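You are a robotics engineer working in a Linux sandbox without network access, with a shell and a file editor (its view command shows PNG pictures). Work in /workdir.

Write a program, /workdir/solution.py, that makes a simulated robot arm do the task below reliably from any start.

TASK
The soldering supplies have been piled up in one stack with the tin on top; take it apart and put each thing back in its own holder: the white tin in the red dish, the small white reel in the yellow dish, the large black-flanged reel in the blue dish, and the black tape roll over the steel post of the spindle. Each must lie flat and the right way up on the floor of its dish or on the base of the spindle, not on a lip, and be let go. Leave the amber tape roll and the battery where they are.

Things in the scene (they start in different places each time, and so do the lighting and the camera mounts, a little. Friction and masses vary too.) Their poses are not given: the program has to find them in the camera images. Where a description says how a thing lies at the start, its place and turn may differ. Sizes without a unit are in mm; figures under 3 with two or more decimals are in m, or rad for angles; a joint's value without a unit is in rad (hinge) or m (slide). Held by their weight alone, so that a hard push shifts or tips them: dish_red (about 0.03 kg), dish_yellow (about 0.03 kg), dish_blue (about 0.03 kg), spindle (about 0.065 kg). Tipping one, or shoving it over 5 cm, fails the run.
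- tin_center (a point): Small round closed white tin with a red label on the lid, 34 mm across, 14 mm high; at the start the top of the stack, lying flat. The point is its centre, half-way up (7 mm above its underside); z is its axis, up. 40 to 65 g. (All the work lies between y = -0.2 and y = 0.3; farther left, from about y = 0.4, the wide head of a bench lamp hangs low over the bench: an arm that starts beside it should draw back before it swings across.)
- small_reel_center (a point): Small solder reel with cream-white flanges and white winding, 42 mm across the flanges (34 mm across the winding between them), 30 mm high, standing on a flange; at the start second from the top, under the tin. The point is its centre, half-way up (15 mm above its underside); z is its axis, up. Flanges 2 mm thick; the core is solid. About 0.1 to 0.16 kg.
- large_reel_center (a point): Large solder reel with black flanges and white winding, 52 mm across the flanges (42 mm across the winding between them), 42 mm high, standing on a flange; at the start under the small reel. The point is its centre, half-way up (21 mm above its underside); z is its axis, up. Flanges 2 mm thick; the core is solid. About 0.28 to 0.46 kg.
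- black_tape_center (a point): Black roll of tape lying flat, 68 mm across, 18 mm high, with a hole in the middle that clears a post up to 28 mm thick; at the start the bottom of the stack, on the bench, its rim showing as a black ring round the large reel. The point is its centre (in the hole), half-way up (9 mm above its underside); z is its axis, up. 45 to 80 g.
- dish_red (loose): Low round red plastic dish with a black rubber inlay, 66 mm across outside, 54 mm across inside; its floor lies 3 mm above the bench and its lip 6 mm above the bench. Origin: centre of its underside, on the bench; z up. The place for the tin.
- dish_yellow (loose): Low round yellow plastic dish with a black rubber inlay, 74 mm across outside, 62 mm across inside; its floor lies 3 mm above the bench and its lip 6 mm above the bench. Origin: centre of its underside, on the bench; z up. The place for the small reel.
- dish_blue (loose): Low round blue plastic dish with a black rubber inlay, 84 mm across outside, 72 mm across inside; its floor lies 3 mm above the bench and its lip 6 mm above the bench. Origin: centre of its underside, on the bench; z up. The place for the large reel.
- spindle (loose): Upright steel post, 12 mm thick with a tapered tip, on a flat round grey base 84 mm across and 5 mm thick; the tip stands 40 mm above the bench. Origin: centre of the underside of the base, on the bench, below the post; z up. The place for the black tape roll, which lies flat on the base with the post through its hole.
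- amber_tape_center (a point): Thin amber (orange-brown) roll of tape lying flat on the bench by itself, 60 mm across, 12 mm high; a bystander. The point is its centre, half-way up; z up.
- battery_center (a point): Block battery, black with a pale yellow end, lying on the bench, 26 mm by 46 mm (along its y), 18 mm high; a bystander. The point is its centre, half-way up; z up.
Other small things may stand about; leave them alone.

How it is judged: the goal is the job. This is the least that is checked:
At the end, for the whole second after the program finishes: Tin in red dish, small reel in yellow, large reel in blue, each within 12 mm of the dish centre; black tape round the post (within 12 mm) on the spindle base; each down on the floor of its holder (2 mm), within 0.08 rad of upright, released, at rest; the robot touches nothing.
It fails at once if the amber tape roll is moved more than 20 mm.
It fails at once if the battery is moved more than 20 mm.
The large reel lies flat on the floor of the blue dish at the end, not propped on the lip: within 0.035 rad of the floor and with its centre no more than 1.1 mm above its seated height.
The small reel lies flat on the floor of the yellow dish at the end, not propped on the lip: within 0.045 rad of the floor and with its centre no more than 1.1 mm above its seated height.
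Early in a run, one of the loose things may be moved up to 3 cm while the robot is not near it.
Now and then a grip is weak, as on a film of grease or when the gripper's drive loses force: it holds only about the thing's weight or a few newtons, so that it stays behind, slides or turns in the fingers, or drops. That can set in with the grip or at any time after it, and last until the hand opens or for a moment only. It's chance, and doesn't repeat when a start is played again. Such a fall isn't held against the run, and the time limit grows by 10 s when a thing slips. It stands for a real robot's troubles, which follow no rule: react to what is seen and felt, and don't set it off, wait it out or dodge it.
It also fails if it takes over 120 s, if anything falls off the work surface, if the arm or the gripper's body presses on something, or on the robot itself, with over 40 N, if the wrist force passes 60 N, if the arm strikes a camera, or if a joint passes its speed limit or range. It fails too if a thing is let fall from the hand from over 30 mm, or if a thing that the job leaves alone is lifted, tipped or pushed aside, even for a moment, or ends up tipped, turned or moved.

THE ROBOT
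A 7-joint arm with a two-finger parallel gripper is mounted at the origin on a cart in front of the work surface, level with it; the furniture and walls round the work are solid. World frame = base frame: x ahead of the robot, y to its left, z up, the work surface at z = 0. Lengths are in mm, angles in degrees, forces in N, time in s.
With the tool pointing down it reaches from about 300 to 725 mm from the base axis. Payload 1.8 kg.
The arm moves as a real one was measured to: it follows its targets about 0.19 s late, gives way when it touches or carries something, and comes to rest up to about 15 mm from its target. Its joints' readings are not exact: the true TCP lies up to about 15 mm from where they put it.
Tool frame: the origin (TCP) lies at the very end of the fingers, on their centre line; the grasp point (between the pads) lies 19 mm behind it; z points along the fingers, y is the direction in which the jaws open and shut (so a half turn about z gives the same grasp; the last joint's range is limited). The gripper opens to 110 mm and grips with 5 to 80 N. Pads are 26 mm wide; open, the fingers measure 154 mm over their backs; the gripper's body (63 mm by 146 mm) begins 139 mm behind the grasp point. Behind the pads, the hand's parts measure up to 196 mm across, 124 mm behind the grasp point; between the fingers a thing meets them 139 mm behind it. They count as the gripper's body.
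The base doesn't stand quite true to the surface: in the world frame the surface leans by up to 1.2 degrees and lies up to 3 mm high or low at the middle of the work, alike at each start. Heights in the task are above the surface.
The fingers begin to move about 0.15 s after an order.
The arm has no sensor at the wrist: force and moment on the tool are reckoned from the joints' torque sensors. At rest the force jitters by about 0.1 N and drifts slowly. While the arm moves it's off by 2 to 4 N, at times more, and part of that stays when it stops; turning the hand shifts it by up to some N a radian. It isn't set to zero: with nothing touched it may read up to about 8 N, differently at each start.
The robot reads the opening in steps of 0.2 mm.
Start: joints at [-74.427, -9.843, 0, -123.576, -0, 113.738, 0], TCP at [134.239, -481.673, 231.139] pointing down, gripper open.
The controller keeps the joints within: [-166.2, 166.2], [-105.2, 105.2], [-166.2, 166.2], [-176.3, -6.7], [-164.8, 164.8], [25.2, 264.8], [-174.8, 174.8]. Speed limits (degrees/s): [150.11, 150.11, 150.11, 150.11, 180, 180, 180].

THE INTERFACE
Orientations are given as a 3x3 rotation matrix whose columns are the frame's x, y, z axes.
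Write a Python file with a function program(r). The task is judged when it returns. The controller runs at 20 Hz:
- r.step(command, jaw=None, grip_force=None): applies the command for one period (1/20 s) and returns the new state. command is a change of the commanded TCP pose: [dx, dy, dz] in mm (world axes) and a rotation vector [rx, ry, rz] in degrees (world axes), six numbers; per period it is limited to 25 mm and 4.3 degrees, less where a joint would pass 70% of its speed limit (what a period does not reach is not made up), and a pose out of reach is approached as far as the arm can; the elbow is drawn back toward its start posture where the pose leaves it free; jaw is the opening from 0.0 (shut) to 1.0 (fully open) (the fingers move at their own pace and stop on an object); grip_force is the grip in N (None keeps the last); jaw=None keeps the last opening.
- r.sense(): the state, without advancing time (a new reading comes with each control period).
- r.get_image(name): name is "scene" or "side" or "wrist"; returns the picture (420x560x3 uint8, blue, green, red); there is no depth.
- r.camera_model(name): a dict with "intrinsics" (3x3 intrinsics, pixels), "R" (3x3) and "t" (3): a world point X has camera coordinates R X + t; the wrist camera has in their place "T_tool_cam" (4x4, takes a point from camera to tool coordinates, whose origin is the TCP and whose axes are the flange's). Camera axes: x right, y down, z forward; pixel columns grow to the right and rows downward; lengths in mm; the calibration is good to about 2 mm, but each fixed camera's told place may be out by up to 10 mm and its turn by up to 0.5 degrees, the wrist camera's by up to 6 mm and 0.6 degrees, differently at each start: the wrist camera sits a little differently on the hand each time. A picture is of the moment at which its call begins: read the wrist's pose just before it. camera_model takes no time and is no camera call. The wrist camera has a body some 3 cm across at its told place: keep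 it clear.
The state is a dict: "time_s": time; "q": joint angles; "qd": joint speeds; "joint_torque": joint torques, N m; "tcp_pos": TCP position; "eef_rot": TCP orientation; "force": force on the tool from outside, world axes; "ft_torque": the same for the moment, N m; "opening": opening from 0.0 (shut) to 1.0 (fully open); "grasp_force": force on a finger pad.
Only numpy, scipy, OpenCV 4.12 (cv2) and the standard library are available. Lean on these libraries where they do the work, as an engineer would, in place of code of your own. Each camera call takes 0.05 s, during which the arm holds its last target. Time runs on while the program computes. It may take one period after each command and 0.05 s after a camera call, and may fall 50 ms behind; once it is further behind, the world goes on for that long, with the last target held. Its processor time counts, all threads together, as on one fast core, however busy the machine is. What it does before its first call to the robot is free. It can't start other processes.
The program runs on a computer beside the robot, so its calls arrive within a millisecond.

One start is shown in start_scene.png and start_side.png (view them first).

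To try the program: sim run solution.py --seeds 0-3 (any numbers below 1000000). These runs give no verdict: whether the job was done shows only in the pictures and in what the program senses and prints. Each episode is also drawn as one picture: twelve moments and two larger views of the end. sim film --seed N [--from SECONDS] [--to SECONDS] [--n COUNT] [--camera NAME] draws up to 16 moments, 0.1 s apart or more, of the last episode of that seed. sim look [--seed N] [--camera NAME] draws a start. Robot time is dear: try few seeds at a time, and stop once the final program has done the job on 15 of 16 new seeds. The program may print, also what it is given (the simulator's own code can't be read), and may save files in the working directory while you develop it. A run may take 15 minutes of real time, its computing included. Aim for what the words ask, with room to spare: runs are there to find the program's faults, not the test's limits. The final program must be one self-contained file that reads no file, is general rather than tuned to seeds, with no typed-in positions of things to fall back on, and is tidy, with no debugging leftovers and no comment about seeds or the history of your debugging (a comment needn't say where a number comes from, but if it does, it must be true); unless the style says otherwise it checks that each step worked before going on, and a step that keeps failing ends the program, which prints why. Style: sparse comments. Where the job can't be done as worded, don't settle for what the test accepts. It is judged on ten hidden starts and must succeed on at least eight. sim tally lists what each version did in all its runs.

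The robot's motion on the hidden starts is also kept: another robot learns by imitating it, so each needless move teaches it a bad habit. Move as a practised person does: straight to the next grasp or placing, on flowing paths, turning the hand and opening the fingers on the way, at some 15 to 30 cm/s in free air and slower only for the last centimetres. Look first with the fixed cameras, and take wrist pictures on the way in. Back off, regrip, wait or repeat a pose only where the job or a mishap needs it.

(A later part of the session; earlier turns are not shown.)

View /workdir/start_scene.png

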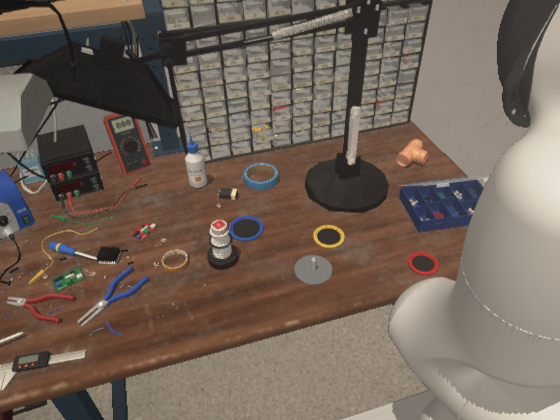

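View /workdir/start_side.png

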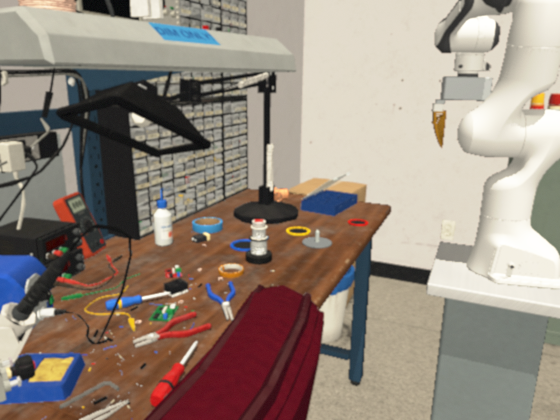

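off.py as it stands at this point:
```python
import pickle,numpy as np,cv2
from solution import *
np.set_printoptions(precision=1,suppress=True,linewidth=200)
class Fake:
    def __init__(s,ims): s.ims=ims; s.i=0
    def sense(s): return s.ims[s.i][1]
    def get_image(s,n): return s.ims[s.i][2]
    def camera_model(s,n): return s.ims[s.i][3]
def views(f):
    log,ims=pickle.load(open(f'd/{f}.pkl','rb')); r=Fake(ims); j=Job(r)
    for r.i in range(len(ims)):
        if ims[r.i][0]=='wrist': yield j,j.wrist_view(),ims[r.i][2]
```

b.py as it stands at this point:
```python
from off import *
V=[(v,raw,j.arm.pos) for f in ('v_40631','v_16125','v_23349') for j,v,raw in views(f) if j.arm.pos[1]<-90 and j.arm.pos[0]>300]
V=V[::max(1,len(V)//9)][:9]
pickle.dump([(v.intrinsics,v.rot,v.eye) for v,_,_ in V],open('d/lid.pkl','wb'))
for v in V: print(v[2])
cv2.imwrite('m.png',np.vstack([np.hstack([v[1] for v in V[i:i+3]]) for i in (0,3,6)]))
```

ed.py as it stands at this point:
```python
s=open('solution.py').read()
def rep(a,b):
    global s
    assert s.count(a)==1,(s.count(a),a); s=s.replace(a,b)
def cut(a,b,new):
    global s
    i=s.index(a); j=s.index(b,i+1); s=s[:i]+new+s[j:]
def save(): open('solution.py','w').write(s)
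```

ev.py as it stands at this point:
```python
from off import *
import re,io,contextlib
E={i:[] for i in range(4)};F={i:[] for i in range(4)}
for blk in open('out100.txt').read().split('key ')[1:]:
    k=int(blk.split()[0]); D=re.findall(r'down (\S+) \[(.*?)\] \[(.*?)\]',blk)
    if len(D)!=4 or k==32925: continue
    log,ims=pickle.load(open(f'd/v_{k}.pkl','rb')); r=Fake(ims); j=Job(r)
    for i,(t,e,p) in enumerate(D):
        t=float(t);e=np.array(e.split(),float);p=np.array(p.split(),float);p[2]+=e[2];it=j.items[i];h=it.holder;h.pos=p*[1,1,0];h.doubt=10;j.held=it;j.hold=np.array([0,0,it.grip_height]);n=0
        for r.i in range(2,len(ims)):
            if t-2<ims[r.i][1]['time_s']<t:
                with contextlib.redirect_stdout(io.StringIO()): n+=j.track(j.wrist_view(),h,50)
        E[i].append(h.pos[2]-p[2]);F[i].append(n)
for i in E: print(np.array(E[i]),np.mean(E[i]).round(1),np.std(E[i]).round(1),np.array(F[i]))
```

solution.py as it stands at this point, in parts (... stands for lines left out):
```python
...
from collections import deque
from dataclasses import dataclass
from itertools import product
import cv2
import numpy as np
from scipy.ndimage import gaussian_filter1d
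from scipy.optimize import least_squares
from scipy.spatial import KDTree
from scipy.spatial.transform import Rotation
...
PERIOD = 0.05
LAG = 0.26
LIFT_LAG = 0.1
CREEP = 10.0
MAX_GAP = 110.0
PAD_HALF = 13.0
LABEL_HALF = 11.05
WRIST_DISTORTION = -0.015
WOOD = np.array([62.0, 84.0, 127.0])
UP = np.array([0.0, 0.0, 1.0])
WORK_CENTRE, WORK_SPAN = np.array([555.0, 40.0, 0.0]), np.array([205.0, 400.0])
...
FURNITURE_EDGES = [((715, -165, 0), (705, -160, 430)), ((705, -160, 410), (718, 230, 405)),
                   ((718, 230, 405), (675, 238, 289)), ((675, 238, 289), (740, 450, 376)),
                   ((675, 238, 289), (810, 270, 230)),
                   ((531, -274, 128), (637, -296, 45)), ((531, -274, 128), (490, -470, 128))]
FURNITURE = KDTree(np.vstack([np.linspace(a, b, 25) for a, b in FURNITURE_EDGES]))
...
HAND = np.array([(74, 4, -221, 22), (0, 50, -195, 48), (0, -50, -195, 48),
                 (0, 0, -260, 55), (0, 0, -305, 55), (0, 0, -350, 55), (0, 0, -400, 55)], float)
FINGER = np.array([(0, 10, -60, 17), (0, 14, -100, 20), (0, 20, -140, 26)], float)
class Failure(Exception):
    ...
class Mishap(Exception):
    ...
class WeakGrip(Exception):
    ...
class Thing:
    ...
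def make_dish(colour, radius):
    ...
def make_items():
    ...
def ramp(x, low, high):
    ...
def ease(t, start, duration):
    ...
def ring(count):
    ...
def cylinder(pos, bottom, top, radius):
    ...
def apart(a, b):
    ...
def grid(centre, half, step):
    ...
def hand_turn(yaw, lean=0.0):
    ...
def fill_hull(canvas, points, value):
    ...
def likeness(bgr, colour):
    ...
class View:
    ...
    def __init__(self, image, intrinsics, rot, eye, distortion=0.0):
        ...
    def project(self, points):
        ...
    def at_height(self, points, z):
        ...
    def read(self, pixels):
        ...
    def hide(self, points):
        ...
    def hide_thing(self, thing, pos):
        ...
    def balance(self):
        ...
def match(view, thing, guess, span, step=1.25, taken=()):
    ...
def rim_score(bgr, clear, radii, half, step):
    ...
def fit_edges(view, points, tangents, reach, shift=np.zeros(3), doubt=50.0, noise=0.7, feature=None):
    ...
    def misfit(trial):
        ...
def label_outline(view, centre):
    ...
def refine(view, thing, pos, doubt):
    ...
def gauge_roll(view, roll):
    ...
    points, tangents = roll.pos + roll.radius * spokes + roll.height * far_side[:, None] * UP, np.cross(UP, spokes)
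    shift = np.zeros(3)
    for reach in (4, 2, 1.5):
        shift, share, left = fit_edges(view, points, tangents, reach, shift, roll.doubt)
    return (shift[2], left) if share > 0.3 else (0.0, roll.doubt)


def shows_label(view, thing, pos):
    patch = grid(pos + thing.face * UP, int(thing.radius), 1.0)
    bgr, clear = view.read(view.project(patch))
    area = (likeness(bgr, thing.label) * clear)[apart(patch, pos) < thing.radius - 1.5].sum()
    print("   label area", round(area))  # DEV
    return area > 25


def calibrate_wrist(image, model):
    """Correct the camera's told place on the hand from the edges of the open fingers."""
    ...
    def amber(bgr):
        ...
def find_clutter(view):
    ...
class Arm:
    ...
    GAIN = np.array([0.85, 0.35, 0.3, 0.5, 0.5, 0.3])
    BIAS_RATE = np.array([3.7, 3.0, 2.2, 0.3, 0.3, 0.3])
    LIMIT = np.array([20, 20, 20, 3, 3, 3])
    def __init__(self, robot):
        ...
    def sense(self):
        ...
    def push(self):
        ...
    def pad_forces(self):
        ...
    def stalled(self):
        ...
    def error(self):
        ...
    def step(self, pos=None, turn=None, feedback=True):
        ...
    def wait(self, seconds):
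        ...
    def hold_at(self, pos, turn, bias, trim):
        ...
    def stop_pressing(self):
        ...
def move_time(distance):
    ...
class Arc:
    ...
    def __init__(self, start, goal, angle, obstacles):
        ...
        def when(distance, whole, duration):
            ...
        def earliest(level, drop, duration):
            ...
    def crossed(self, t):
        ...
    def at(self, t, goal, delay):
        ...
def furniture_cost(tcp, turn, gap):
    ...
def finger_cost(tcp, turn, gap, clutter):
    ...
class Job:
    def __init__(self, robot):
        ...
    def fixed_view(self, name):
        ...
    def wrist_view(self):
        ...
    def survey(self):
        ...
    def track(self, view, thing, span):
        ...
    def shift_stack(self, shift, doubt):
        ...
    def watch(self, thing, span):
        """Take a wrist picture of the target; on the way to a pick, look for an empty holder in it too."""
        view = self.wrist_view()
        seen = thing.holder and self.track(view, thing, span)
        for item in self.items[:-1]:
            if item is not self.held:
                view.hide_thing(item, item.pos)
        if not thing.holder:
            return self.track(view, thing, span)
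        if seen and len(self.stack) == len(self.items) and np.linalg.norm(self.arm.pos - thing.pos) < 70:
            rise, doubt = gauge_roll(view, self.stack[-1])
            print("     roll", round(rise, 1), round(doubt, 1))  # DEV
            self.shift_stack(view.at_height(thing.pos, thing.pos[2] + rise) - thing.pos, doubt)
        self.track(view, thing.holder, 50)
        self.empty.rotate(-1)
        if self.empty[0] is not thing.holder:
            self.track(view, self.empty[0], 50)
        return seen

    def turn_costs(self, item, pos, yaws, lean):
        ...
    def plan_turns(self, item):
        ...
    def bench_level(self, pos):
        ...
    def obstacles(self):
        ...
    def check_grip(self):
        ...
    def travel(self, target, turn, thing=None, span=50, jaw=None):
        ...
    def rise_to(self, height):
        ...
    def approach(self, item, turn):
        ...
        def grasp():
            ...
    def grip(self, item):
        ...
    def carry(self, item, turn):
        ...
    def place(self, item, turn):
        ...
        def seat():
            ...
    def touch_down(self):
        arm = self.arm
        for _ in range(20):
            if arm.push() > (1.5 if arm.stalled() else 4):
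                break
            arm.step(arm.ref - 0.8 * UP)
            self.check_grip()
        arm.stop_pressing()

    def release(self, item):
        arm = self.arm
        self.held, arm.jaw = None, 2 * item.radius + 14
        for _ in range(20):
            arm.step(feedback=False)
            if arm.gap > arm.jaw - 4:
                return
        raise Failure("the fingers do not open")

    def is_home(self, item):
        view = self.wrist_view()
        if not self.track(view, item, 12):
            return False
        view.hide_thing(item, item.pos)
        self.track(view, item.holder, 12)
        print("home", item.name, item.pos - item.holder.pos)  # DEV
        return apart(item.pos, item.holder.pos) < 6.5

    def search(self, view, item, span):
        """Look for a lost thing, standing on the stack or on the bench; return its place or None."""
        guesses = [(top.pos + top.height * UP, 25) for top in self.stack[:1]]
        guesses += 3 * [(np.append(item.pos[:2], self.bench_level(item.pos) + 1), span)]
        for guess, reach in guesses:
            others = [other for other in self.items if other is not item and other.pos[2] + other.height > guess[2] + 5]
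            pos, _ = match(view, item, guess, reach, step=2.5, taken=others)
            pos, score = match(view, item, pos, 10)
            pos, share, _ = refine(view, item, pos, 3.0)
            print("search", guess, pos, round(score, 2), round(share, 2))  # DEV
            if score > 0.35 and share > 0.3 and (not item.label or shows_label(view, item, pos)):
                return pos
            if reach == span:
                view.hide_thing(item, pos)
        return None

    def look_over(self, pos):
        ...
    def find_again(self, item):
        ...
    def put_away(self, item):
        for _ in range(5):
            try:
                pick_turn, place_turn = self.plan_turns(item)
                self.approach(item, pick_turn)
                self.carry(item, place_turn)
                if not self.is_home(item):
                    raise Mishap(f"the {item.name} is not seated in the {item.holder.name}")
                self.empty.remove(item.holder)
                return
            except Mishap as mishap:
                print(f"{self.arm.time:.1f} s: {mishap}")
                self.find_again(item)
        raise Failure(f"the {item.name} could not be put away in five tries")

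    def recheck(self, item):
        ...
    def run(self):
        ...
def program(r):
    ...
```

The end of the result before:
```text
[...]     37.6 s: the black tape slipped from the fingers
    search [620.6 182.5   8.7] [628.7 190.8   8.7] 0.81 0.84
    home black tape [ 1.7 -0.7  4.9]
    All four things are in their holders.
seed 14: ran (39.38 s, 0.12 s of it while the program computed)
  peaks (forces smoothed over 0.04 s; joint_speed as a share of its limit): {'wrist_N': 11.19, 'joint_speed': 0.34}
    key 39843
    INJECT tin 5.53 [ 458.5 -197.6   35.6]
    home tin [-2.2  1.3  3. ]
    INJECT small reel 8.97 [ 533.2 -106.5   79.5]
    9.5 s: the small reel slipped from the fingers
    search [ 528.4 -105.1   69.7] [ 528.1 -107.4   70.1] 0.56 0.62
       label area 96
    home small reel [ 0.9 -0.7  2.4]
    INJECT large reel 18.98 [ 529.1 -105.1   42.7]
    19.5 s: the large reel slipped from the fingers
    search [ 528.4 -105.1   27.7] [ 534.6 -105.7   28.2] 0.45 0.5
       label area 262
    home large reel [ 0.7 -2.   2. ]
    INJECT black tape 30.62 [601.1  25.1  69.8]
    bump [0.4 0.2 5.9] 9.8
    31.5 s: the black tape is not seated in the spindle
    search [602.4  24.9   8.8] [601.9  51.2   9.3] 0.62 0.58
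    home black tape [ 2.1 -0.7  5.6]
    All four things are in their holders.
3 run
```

```bash
cd /workdir; cat > b.py <<'E'
from off import *
import re
for blk in open('out100.txt').read().split('key ')[1:]:
    k=int(blk.split()[0]); D=re.findall(r'down (\S+) \[(.*?)\] \[(.*?)\]',blk)
    if len(D)!=4: continue
    log,ims=pickle.load(open(f'd/v_{k}.pkl','rb')); r=Fake(ims); j=Job(r); j.stack=[]
    for it,(t,e,p) in zip(j.items[:3],D):
        r.i=[i for i,x in enumerate(ims) if x[1]['time_s']>float(t)][0]; it.pos=np.array(p.split(),float)+3*UP; it.doubt=2; v=j.wrist_view(); j.track(v,it,12); shows_label(v,it,it.pos)
E
python3 b.py | grep label | awk '{printf $3" "} NR%3==0{printf "| "}'
python3 - <<'E'
from ed import *
rep('''        for _ in range(20):
            if arm.push()''','''        for _ in range(32):
            if arm.push()''')
rep("        if not self.track(view, item, 12):","        if not (self.track(view, item, 12) and shows_label(view, item, item.pos)):")
rep("(not item.label or shows_label(view, item, pos))","shows_label(view, item, pos)")
rep("def shows_label(view, thing, pos):\n",'def shows_label(view, thing, pos):\n    """Whether the label that marks the thing\'s top is in sight; the tape roll has none."""\n    if not thing.label:\n        return True\n')
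rep("                self.empty.remove(item.holder)\n","""                self.empty.remove(item.holder)
                print(f"{self.arm.time:.1f} s: {item.name} put away, {apart(item.pos, item.holder.pos):.1f} mm off centre")
""")
rep('''        view.hide_thing(item, item.pos)
        self.track(view, item.holder, 12)''','''        view.hide_thing(item, item.pos)
        self.track(view, item.holder, 25)''')
save()
E
cp solution.py solution_dev.txt; sed -i '/# DEV$/d' solution.py; echo; awk 'length>120{print FILENAME": "NR": "length}' solution.py; sed -n '1,100p;/^def move_time/,$p' solution.py
```

```text
374 189 275 | 381 212 308 | 357 189 292 | 380 148 302 | 377 192 248 | 381 205 286 | 334 166 275 | 367 184 324 | 380 198 295 | 387 176 304 | 340 184 273 | 
solution.py: 459: 123
solution.py: 725: 125
solution.py: 811: 123
"""Take the stack of soldering supplies apart and put each thing in its holder (mm, s, N, degrees)."""
from collections import deque
from dataclasses import dataclass
from itertools import product

import cv2
import numpy as np
from scipy.ndimage import gaussian_filter1d
from scipy.optimize import least_squares
from scipy.spatial import KDTree
from scipy.spatial.transform import Rotation

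cv2.setNumThreads(1)

PERIOD = 0.05
LAG = 0.26
LIFT_LAG = 0.1
CREEP = 10.0
MAX_GAP = 110.0
PAD_HALF = 13.0
LABEL_HALF = 11.05
WRIST_DISTORTION = -0.015
WOOD = np.array([62.0, 84.0, 127.0])
UP = np.array([0.0, 0.0, 1.0])
WORK_CENTRE, WORK_SPAN = np.array([555.0, 40.0, 0.0]), np.array([205.0, 400.0])

# Edges of the furniture that overhangs the work: the black lamp's post, arm and head, and the parts box's lid.
FURNITURE_EDGES = [((715, -165, 0), (705, -160, 430)), ((705, -160, 410), (718, 230, 405)),
                   ((718, 230, 405), (675, 238, 289)), ((675, 238, 289), (740, 450, 376)),
                   ((675, 238, 289), (810, 270, 230)),
                   ((531, -274, 128), (637, -296, 45)), ((531, -274, 128), (490, -470, 128))]
FURNITURE = KDTree(np.vstack([np.linspace(a, b, 25) for a, b in FURNITURE_EDGES]))
# Spheres (x, y, z, radius) in the tool frame round the camera, the gripper's body and the wrist; and round a finger.
HAND = np.array([(74, 4, -221, 22), (0, 50, -195, 48), (0, -50, -195, 48),
                 (0, 0, -260, 55), (0, 0, -305, 55), (0, 0, -350, 55), (0, 0, -400, 55)], float)
FINGER = np.array([(0, 10, -60, 17), (0, 14, -100, 20), (0, 20, -140, 26)], float)


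class Failure(Exception):
    """The job cannot go on."""


class Mishap(Exception):
    """A step went wrong and is worth another try."""


class WeakGrip(Exception):
    """The grip has faded before the thing has left its place."""


@dataclass(eq=False)
class Thing:
    name: str
    radius: float
    height: float
    parts: list  # coaxial cylinders (bottom, top, radius, colour), the later ones covering the earlier
    face: float  # height of the face by which it is found
    rims: tuple  # radii of that face's edges
    holder: "Thing" = None
    seat: float = 0.0  # a holder's floor above its underside
    grip_height: float = 0.0  # fingertips above its underside
    grip_force: float = 0.0
    label: str = None  # colour of the label on its top
    pos: np.ndarray = None  # centre of its underside
    doubt: float = 10.0  # uncertainty of its height


def make_dish(colour, radius):
    inlay = radius - 9
    return Thing(f"{colour} dish", radius, 6, [(0, 6, radius, colour), (3, 3, inlay, None)], 3, (inlay - 0.3,), seat=3)


def make_items():
    spindle = Thing("spindle", 42, 40, [(0, 5, 42, "grey")], 5, (41.1,), seat=5)
    tin = [(0, 14, 17, "pale"), (14, 14, 12, "red")]
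    small = [(0, 2, 21, "pale"), (2, 28, 17, "pale"), (28, 30, 21, "pale")]
    large = [(0, 2, 26, "black"), (2, 40, 21, "pale"), (40, 42, 26, "black"), (42, 42, 7.5, "pale")]
    tape = [(0, 18, 34, "black"), (18, 18, 20, None)]
    return [
        Thing("tin", 17, 14, tin, 14, (17,), make_dish("red", 33), grip_height=6, grip_force=15, label="red"),
        Thing("small reel", 21, 30, small, 30, (21,), make_dish("yellow", 37),
              grip_height=4.5, grip_force=18, label="orange"),
        Thing("large reel", 26, 42, large, 42, (26, 7.5), make_dish("blue", 42),
              grip_height=13, grip_force=28, label="blue"),
        Thing("black tape", 34, 18, tape, 18, (34,), spindle, grip_height=6, grip_force=20),
    ]


# ---------------------------------------------------------------- geometry

def ramp(x, low, high):
    return np.clip((x - low) / (high - low), 0, 1)


def ease(t, start, duration):
    return 0.5 - 0.5 * np.cos(np.pi * ramp(t, start, start + duration))


def ring(count):
    angle = np.arange(count) * 2 * np.pi / count
def move_time(distance):
    return max(0.25 + distance / 260, distance / 200, np.sqrt(distance / 170))


class Arc:
    """Rise, cross, glide, sink and creep, overlapping as far as the obstacles (centre, reach, height) allow."""

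    def __init__(self, start, goal, angle, obstacles):
        self.start, self.goal = start, goal
        self.cross_time = max(move_time(apart(start, goal)), angle / 45)
        t = np.linspace(0, self.cross_time, 60)
        line = start + ease(t, 0, self.cross_time)[:, None] * (goal - start)
        floor = np.full(len(t), min(start[2], goal[2]))
        under_way = (apart(line, start) > 2) & (apart(line, goal) > 2)
        for centre, reach, height in obstacles:
            near = under_way & (apart(line, centre) < reach)
            floor[near] = np.maximum(floor[near], height)
        self.top = max(start[2], goal[2], floor.max() + 6)
        self.low = min(self.top, max(goal[2], floor[apart(line, goal) < 30].max() + 6))
        self.creep = min(CREEP, self.low - goal[2])
        rise, glide, sink = self.top - start[2], self.top - self.low, self.low - goal[2] - self.creep
        self.rise_time, self.sink_time = move_time(rise), move_time(max(sink, 0))

        def when(distance, whole, duration):
            return np.arccos(1 - 2 * ramp(distance, 0, max(whole, 1e-6))) / np.pi * duration

        def earliest(level, drop, duration):
            starts = t + self.cross_at - when(level - floor, drop, duration)
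            return starts[floor > level - drop].max(initial=self.rise_time if rise else 0)

        self.cross_at = (when(floor - start[2], rise, self.rise_time) + LIFT_LAG - t)[floor > start[2]].max(initial=0)
        self.glide_at = self.cross_at + self.cross_time
        for _ in range(3):
            self.glide_time = max(move_time(glide), self.cross_at + self.cross_time - self.glide_at)
            self.glide_at = earliest(self.top, glide, self.glide_time)
        gliding = self.top - glide * ease(t + self.cross_at, self.glide_at, self.glide_time)
        self.sink_at = max(earliest(gliding, sink, self.sink_time), self.glide_at + self.glide_time * min(0.6, glide / 50))
        self.creep_at = self.sink_at + self.sink_time - 0.3
        self.duration = max(self.cross_at + self.cross_time, self.creep_at + 0.7 if self.creep else self.rise_time)

    def crossed(self, t):
        return ease(t, self.cross_at, self.cross_time)

    def at(self, t, goal, delay):
        """The place at time t, for a goal that may have moved and a descent that is held back by delay."""
        pos = self.start + self.crossed(t) * (goal - self.start)
        levels = [self.start[2], self.top, self.low + goal[2] - self.goal[2], goal[2] + self.creep, goal[2]]
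        starts = np.array([0, self.glide_at, self.sink_at + delay, self.creep_at + delay])
        pos[2] = levels[0] + np.diff(levels) @ ease(t, starts, [self.rise_time, self.glide_time, self.sink_time, 0.7])
        return pos


def furniture_cost(tcp, turn, gap):
    finger = FINGER + (0, gap / 2, 0, 0)
    spheres = np.vstack([HAND, finger, finger * (1, -1, 1, 1)])
    centres = tcp + turn.apply(spheres[:, :3])
    room = (FURNITURE.query([centres, centres + 50 * UP])[0] - spheres[:, 3]).min()
    return 12 * max(0, 30 - room)


def finger_cost(tcp, turn, gap, clutter):
    local = np.abs((clutter - tcp)[:, :2] @ turn.as_matrix()[:2, :2])
    outside = np.maximum(np.abs(local - (0, gap / 2 + 4)) - (PAD_HALF, 8), 0)
    return 10 * (15 - np.linalg.norm(outside, axis=1).min(initial=15))


# ---------------------------------------------------------------- the job

class Job:
    def __init__(self, robot):
        self.robot = robot
        self.items = make_items()
        self.stack = list(self.items)
        self.things = self.items + [item.holder for item in self.items]
        self.empty = deque(item.holder for item in self.items)
        self.arm = Arm(robot)
        self.mount = calibrate_wrist(robot.get_image("wrist"), robot.camera_model("wrist"))
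        self.held = None
        self.hold = None  # the held thing's underside in the tool frame
        self.clutter = None
        self.suspects = set()  # things put away that a falling one may have hit

    def fixed_view(self, name):
        model = self.robot.camera_model(name)
        view = View(self.robot.get_image(name), model["intrinsics"], model["R"].T, -model["R"].T @ model["t"])
        view.balance()
        return view

    def wrist_view(self):
        arm = self.arm
        arm.sense()
        pos, turn = arm.pos, arm.turn
        view = View(self.robot.get_image("wrist"), self.robot.camera_model("wrist")["intrinsics"],
                    turn.as_matrix() @ self.mount[:3, :3], pos + turn.apply(self.mount[:3, 3]), WRIST_DISTORTION)
        for side in (-1, 1):
            finger = [(x, side * (arm.gap / 2 + y), z) for x in (-PAD_HALF - 1, PAD_HALF + 1)
                      for y, z in ((-1, 1), (3, 1), (-1, -150), (35, -150))]
            view.hide(pos + turn.apply(finger))
        view.hide(pos + turn.apply(list(product((-33, 35), (-100, 100), (-158,)))))
        if self.held:
            view.hide_thing(self.held, pos + turn.apply(self.hold))
        view.balance()
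        return view

    def survey(self):
        view = self.fixed_view("scene")
        levels = np.cumsum([0] + [item.height for item in self.items[:0:-1]])[::-1]
        for thing, level in [(self.items[0], levels[0])] + [(item.holder, 0) for item in self.items]:
            found = [other for other in self.things if other.pos is not None]
            pos, _ = match(view, thing, WORK_CENTRE + level * UP, WORK_SPAN, step=2.5, taken=found)
            thing.pos, score = match(view, thing, pos, 12)
            if score < 0.3:
                raise Failure(f"cannot find the {thing.name}")
        for item, level in zip(self.items, levels):
            item.pos = np.append(self.items[0].pos[:2], level)
        self.clutter = find_clutter(view)
        for thing in self.things:
            self.clutter = self.clutter[apart(self.clutter, thing.pos) > thing.radius + 10]

    def track(self, view, thing, span):
        """Update a thing's place from a wrist picture; tell whether it was seen."""
        pos, score = match(view, thing, thing.pos, span, step=1.25 if span < 30 else 2.0)
        # A dish's colour is telling even when the thing in the hand hides most of it.
        least_score, least_share = (0.15, 0.15) if self.held and "dish" in thing.name else (0.25, 0.3)
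        if score < least_score:
            return False
        fine, share, doubt = refine(view, thing, pos, np.hypot(thing.doubt, 1.0))
        doubt = np.hypot(doubt, 0.03 * apart(fine, self.arm.pos))
        if share < least_share:
            return False
        if thing in self.stack and thing.name == "tin":
            self.shift_stack(fine - thing.pos, doubt)
        elif thing in self.stack[:-1]:
            fine, doubt = view.at_height(fine, thing.pos[2]), thing.doubt
        thing.pos, thing.doubt = fine, doubt
        return True

    def shift_stack(self, shift, doubt):
        for item in self.stack:
            item.pos, item.doubt = item.pos + shift, doubt

    def watch(self, thing, span):
        """Take a wrist picture of the target; on the way to a pick, look for an empty holder in it too."""
        view = self.wrist_view()
        seen = thing.holder and self.track(view, thing, span)
        for item in self.items[:-1]:
            if item is not self.held:
                view.hide_thing(item, item.pos)
        if not thing.holder:
            return self.track(view, thing, span)
        if seen and len(self.stack) == len(self.items) and np.linalg.norm(self.arm.pos - thing.pos) < 70:
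            rise, doubt = gauge_roll(view, self.stack[-1])
            self.shift_stack(view.at_height(thing.pos, thing.pos[2] + rise) - thing.pos, doubt)
        self.track(view, thing.holder, 50)
        self.empty.rotate(-1)
        if self.empty[0] is not thing.holder:
            self.track(view, self.empty[0], 50)
        return seen

    def turn_costs(self, item, pos, yaws, lean):
        tcp = pos + item.grip_height * UP
        others = [thing.pos + (thing.radius if thing.holder or thing.height < 10 else 6) * ring(32)
                  for thing in self.things if thing is not item and apart(thing.pos, pos) > 12
                  and thing.pos[2] + thing.height > tcp[2] - 6]
        clutter = np.vstack(others + [self.clutter[(apart(self.clutter, pos) < 100) & (tcp[2] < 35)]])
        bearing = np.degrees(np.arctan2(pos[1], pos[0]))
        turns = [hand_turn(yaw, lean) for yaw in yaws]
        gap = 2 * item.radius + 20
        costs = [furniture_cost(tcp, turn, gap) + finger_cost(tcp, turn, gap, clutter) for turn in turns]
        return costs + (yaws - bearing) ** 2 / 200

    def plan_turns(self, item):
        """The hand's turn for picking and for placing: clear of furniture and neighbours, with little turning."""
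        yaw_now = self.arm.ref_turn.as_euler("ZYX", degrees=True)[0]
        yaws = np.arange(-90, 91, 15)
        options = []
        for lean in (0, 4, 8, 14):
            pick, place = (self.turn_costs(item, pos, yaws, lean) for pos in (item.pos, item.holder.pos))
            cost = (pick + 0.1 * abs(yaws - yaw_now))[:, None] + place + 0.4 * abs(yaws[:, None] - yaws) + 8 * lean
            i, j = np.unravel_index(cost.argmin(), cost.shape)
            options.append((cost[i, j], yaws[i], yaws[j], lean))
        _, pick_yaw, place_yaw, lean = min(options)
        return hand_turn(pick_yaw, lean), hand_turn(place_yaw, lean)

    def bench_level(self, pos):
        holders = np.array([item.holder.pos for item in self.items])
        doubts = np.array([item.holder.doubt for item in self.items])
        return np.average(holders[:, 2], weights=np.hypot(doubts, 0.03 * apart(holders, pos)) ** -2)

    def obstacles(self):
        arm = self.arm
        hang = self.held.grip_height if self.held else 0
        reach = max(arm.jaw, arm.gap) / 2 + 20
        found = [(arm.ref, np.inf, self.bench_level(arm.ref) + hang + 34)]
        for thing in self.things:
            if thing is self.held:
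                # Lift straight at first, so that a thing that stays behind is not swept over.
                found.append((thing.pos, 10, thing.pos[2] + thing.height + 4))
            else:
                found.append((thing.pos, thing.radius + reach, thing.pos[2] + thing.height + thing.doubt + hang + 13))
        return found

    def check_grip(self):
        arm, item = self.arm, self.held
        if not item:
            return
        if arm.gap < 2 * item.radius - 20:
            self.held = None
            item.pos = arm.recent[-4]["tcp_pos"] + arm.turn.apply(self.hold)
            raise Mishap(f"the {item.name} slipped from the fingers")
        moved = np.linalg.norm(arm.pos + arm.turn.apply(self.hold) - item.pos)
        if moved < 6 and max(arm.pad_forces()) < 0.65 * item.grip_force:
            raise WeakGrip

    def travel(self, target, turn, thing=None, span=50, jaw=None):
        """Move to target(), which follows the thing as the wrist camera sees it. Returns False if stopped early."""
        arm = self.arm
        goal, first_turn = target(), arm.ref_turn
        spin = (turn * first_turn.inv()).as_rotvec()
        arc = Arc(arm.ref, goal, np.degrees(np.linalg.norm(spin)), self.obstacles())
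        t, delay, pace, looked, seen = 0.0, 0.0, 1.0, -np.inf, not thing
        while t - delay < arc.duration - 0.1:
            tick = PERIOD
            if (thing and arm.time - looked > (0.29 if seen else 0.19) and apart(arm.pos, goal) < 170
                    and 0.4 < t < delay + arc.creep_at + 0.5):
                looked = arm.time
                seen |= self.watch(thing, span)
                tick *= 1.5
            t += tick
            if thing and t > arc.sink_at:
                astray = apart(target(), goal) + np.linalg.norm(arm.error()[:2])
                pace += 0.5 * (seen * np.interp(astray, (4, 9), (1, 0.25)) - pace)
                delay += tick * (1 - pace)
                if delay > 3:
                    return False
            # Drawing back from the camera's side uncovers a target that the hand hides.
            peek = 25 * turn.apply((1, 0, 0)) * (1, 1, 0) * (not seen) * ease(delay, 0.6, 0.6)
            goal = goal + 0.3 * (target() - peek - goal)
            if jaw and (arc.crossed(t) > 0.2 or arm.jaw < 10):
                arm.jaw = jaw
            arm.step(arc.at(t, goal, delay), Rotation.from_rotvec(spin * arc.crossed(t)) * first_turn)
            self.check_grip()
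            if thing and t > arc.sink_at and arm.push() > 6:
                arm.stop_pressing()
                return False
        return True

    def rise_to(self, height):
        end = np.append(self.arm.ref[:2], max(height, self.arm.ref[2] + 10))
        self.travel(lambda: end, self.arm.ref_turn)

    def approach(self, item, turn):
        arm = self.arm
        corner = PAD_HALF * abs(turn.as_matrix()[2, 0])

        def grasp():
            return item.pos + (item.grip_height + 0.7 * corner) * UP

        if not self.travel(grasp, turn, item, 40 if item is self.items[0] else 12, 2 * item.radius + 20):
            raise Mishap(f"could not get round the {item.name}")
        for _ in range(12):
            if np.all(np.abs(grasp() - arm.pos) < (2.5, 2.5, 2.0)):
                break
            arm.step(grasp())

    def grip(self, item):
        arm = self.arm
        arm.jaw, arm.grip_force = 0, item.grip_force
        for _ in range(14):
            arm.step(feedback=arm.state["grasp_force"] < 1)
            if min(arm.pad_forces()) > 0.3 * item.grip_force:
                break
        if not -17 < arm.gap - 2 * item.radius < 1:
            raise Mishap(f"the fingers did not close on the {item.name}")
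        self.held, self.hold = item, arm.turn.inv().apply(item.pos - arm.pos) * (1, 0, 1)
        if item in self.stack:
            self.stack.remove(item)

    def carry(self, item, turn):
        arm = self.arm
        for _ in range(3):
            self.grip(item)
            start = arm.ref, arm.ref_turn, arm.bias.copy(), arm.trim.copy()
            try:
                return self.place(item, turn)
            except WeakGrip:
                print(f"{arm.time:.1f} s: the grip on the {item.name} is weak; gripping again")
                arm.hold_at(*start)
                self.release(item)
                self.track(self.wrist_view(), item, 8)
        raise Mishap(f"no firm grip on the {item.name}")

    def place(self, item, turn):
        arm, holder = self.arm, item.holder

        def seat():
            return holder.pos + holder.seat * UP - turn.apply(self.hold)

        for _ in range(3):
            if self.travel(lambda: seat() + 3 * UP, turn, holder):
                self.touch_down()
            # A thing that has slid down in the fingers lands early, by no more than the depth of the grip.
            if apart(arm.pos, seat()) < 6 and arm.pos[2] - seat()[2] < item.height - item.grip_height + 3 and arm.push() > 1:
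                break
            self.rise_to(seat()[2] + holder.height + 40)
        else:
            raise Failure(f"cannot seat the {item.name} in the {holder.name}")
        item.pos = np.append((arm.pos + arm.turn.apply(self.hold))[:2], holder.pos[2] + holder.seat)
        self.release(item)

    def touch_down(self):
        arm = self.arm
        for _ in range(32):
            if arm.push() > (1.5 if arm.stalled() else 4):
                break
            arm.step(arm.ref - 0.8 * UP)
            self.check_grip()
        arm.stop_pressing()

    def release(self, item):
        arm = self.arm
        self.held, arm.jaw = None, 2 * item.radius + 14
        for _ in range(20):
            arm.step(feedback=False)
            if arm.gap > arm.jaw - 4:
                return
        raise Failure("the fingers do not open")

    def is_home(self, item):
        view = self.wrist_view()
        if not (self.track(view, item, 12) and shows_label(view, item, item.pos)):
            return False
        view.hide_thing(item, item.pos)
        self.track(view, item.holder, 25)
        return apart(item.pos, item.holder.pos) < 6.5

    def search(self, view, item, span):
        """Look for a lost thing, standing on the stack or on the bench; return its place or None."""
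        guesses = [(top.pos + top.height * UP, 25) for top in self.stack[:1]]
        guesses += 3 * [(np.append(item.pos[:2], self.bench_level(item.pos) + 1), span)]
        for guess, reach in guesses:
            others = [other for other in self.items if other is not item and other.pos[2] + other.height > guess[2] + 5]
            pos, _ = match(view, item, guess, reach, step=2.5, taken=others)
            pos, score = match(view, item, pos, 10)
            pos, share, _ = refine(view, item, pos, 3.0)
            if score > 0.35 and share > 0.3 and shows_label(view, item, pos):
                return pos
            if reach == span:
                view.hide_thing(item, pos)
        return None

    def look_over(self, pos):
        """Go to where the wrist camera sees round a place, short of the lamp."""
        spot = np.clip(pos - (30, 0, 0), (380, -240, 140), (550, 280, 140))
        self.travel(lambda: spot, hand_turn(0), jaw=MAX_GAP)
        self.arm.wait(0.25)

    def find_again(self, item):
        arm = self.arm
        if item in self.stack:
            self.stack.remove(item)
        arm.jaw = max(arm.jaw, 2 * item.radius + 14)
        arm.wait(0.25)
        above = np.append(item.pos[:2], max(item.pos[2] + item.height + 20, arm.ref[2]))
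        self.travel(lambda: above, arm.ref_turn)
        arm.wait(0.15)
        pos = self.search(self.wrist_view(), item, 150)
        if pos is None:
            self.look_over(item.pos)
            pos = self.search(self.wrist_view(), item, 250)
        if pos is None:
            raise Failure(f"cannot find the {item.name} the right way up")
        self.suspects |= {other for other in self.items if other.holder not in self.empty
                          and apart(other.pos, pos) < other.holder.radius + item.radius + 15}
        item.pos, item.doubt = pos, 3.0
        # Beside a holder the fingertips must stay above its lip.
        if any(apart(other.holder.pos, pos) < other.holder.radius + item.radius + 20 for other in self.items):
            item.grip_height = max(7.5, item.height - 11)

    def put_away(self, item):
        for _ in range(5):
            try:
                pick_turn, place_turn = self.plan_turns(item)
                self.approach(item, pick_turn)
                self.carry(item, place_turn)
                if not self.is_home(item):
                    raise Mishap(f"the {item.name} is not seated in the {item.holder.name}")
                self.empty.remove(item.holder)
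                print(f"{self.arm.time:.1f} s: {item.name} put away, {apart(item.pos, item.holder.pos):.1f} mm off centre")
                return
            except Mishap as mishap:
                print(f"{self.arm.time:.1f} s: {mishap}")
                self.find_again(item)
        raise Failure(f"the {item.name} could not be put away in five tries")

    def recheck(self, item):
        self.look_over(item.pos)
        if not self.is_home(item):
            print(f"{self.arm.time:.1f} s: the {item.name} has been knocked out of place")
            self.empty.append(item.holder)
            self.find_again(item)
            self.put_away(item)

    def run(self):
        self.survey()
        for item in self.items:
            self.put_away(item)
        while self.suspects:
            self.recheck(self.suspects.pop())
        if self.arm.ref[2] < 100:
            self.rise_to(self.arm.ref[2] + 50)
            self.arm.wait(0.3)
        print("All four things are in their holders.")


def program(r):
    try:
        Job(r).run()
    except Failure as failure:
        print(f"Stopped: {failure}")
```

```bash
cd /workdir; python3 - <<'E'
from ed import *
rep("        self.sink_at = max(earliest(gliding, sink, self.sink_time), self.glide_at + self.glide_time * min(0.6, glide / 50))","        glide_fades = self.glide_at + self.glide_time * min(0.6, glide / 50)\n        self.sink_at = max(earliest(gliding, sink, self.sink_time), glide_fades)")
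rep("            if apart(arm.pos, seat()) < 6 and arm.pos[2] - seat()[2] < item.height - item.grip_height + 3 and arm.push() > 1:","            low_enough = arm.pos[2] - seat()[2] < item.height - item.grip_height + 3\n            if low_enough and apart(arm.pos, seat()) < 6 and arm.push() > 1:")
rep('''                print(f"{self.arm.time:.1f} s: {item.name} put away, {apart(item.pos, item.holder.pos):.1f} mm off centre")''','''                offset = apart(item.pos, item.holder.pos)
                print(f"{self.arm.time:.1f} s: {item.name} put away, {offset:.1f} mm off centre")''')
rep("LAG = 0.26\nLIFT_LAG = 0.1\nCREEP = 10.0","LAG = 0.26  # of the hand behind its reference, friction included\nLIFT_LAG = 0.1\nCREEP = 10.0  # last, slow part of a descent")
save()
E
sim run solution.py --seeds 300-307 | tee f1.txt | grep -v -E 'printed|drawn' | sed 's/(forces.*limit)//'
```

```text
seed 300: ran (27.48 s, 0.08 s of it while the program computed)
  peaks : {'wrist_N': 5.51, 'joint_speed': 0.37}
    6.3 s: tin put away, 1.2 mm off centre
    11.9 s: small reel put away, 0.7 mm off centre
    18.2 s: large reel put away, 2.0 mm off centre
    21.8 s: the grip on the black tape is weak; gripping again
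    25.4 s: black tape put away, 0.9 mm off centre
    All four things are in their holders.
seed 301: ran (26.88 s, 0.08 s of it while the program computed)
  peaks : {'wrist_N': 4.81, 'joint_speed': 0.32}
    7.2 s: tin put away, 2.1 mm off centre
    13.5 s: small reel put away, 0.6 mm off centre
    18.9 s: large reel put away, 1.3 mm off centre
    24.8 s: black tape put away, 1.4 mm off centre
    All four things are in their holders.
seed 302: ran (26.84 s, 0.09 s of it while the program computed)
  peaks : {'wrist_N': 6.6, 'joint_speed': 0.36}
    7.2 s: tin put away, 3.2 mm off centre
    12.9 s: small reel put away, 1.1 mm off centre
    18.9 s: large reel put away, 0.5 mm off centre
    24.7 s: black tape put away, 1.5 mm off centre
    All four things are in their holders.
seed 303: ran (28.97 s, 0.07 s of it while the program computed)
  peaks : {'wrist_N': 5.17, 'joint_speed': 0.65}
    5.0 s: the grip on the tin is weak; gripping again
    8.8 s: tin put away, 0.6 mm off centre
    14.5 s: small reel put away, 1.0 mm off centre
    20.0 s: large reel put away, 1.6 mm off centre
    26.9 s: black tape put away, 1.3 mm off centre
    All four things are in their holders.
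seed 304: ran (30.8 s, 0.1 s of it while the program computed)
  peaks : {'wrist_N': 4.82, 'joint_speed': 0.27}
    6.4 s: tin put away, 1.5 mm off centre
    12.6 s: small reel put away, 1.7 mm off centre
    19.1 s: the large reel is not seated in the blue dish
    23.2 s: large reel put away, 3.9 mm off centre
    28.7 s: black tape put away, 0.9 mm off centre
    All four things are in their holders.
seed 305: ran (1.35 s)
  peaks : {'wrist_N': 0.06, 'joint_speed': 0.0}
    Stopped: the wrist camera does not show the fingertips clearly
seed 306: ran (27.09 s, 0.09 s of it while the program computed)
  peaks : {'wrist_N': 4.05, 'joint_speed': 0.38}
    7.2 s: tin put away, 1.3 mm off centre
    12.8 s: small reel put away, 0.9 mm off centre
    18.4 s: large reel put away, 1.2 mm off centre
    21.4 s: the grip on the black tape is weak; gripping again
    25.0 s: black tape put away, 0.7 mm off centre
    All four things are in their holders.
seed 307: ran (30.69 s, 0.09 s of it while the program computed)
  peaks : {'wrist_N': 6.54, 'joint_speed': 0.31}
    6.2 s: tin put away, 1.7 mm off centre
    13.6 s: small reel put away, 3.8 mm off centre
    21.3 s: large reel put away, 1.4 mm off centre
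    28.6 s: black tape put away, 1.4 mm off centre
    All four things are in their holders.
8 run
```

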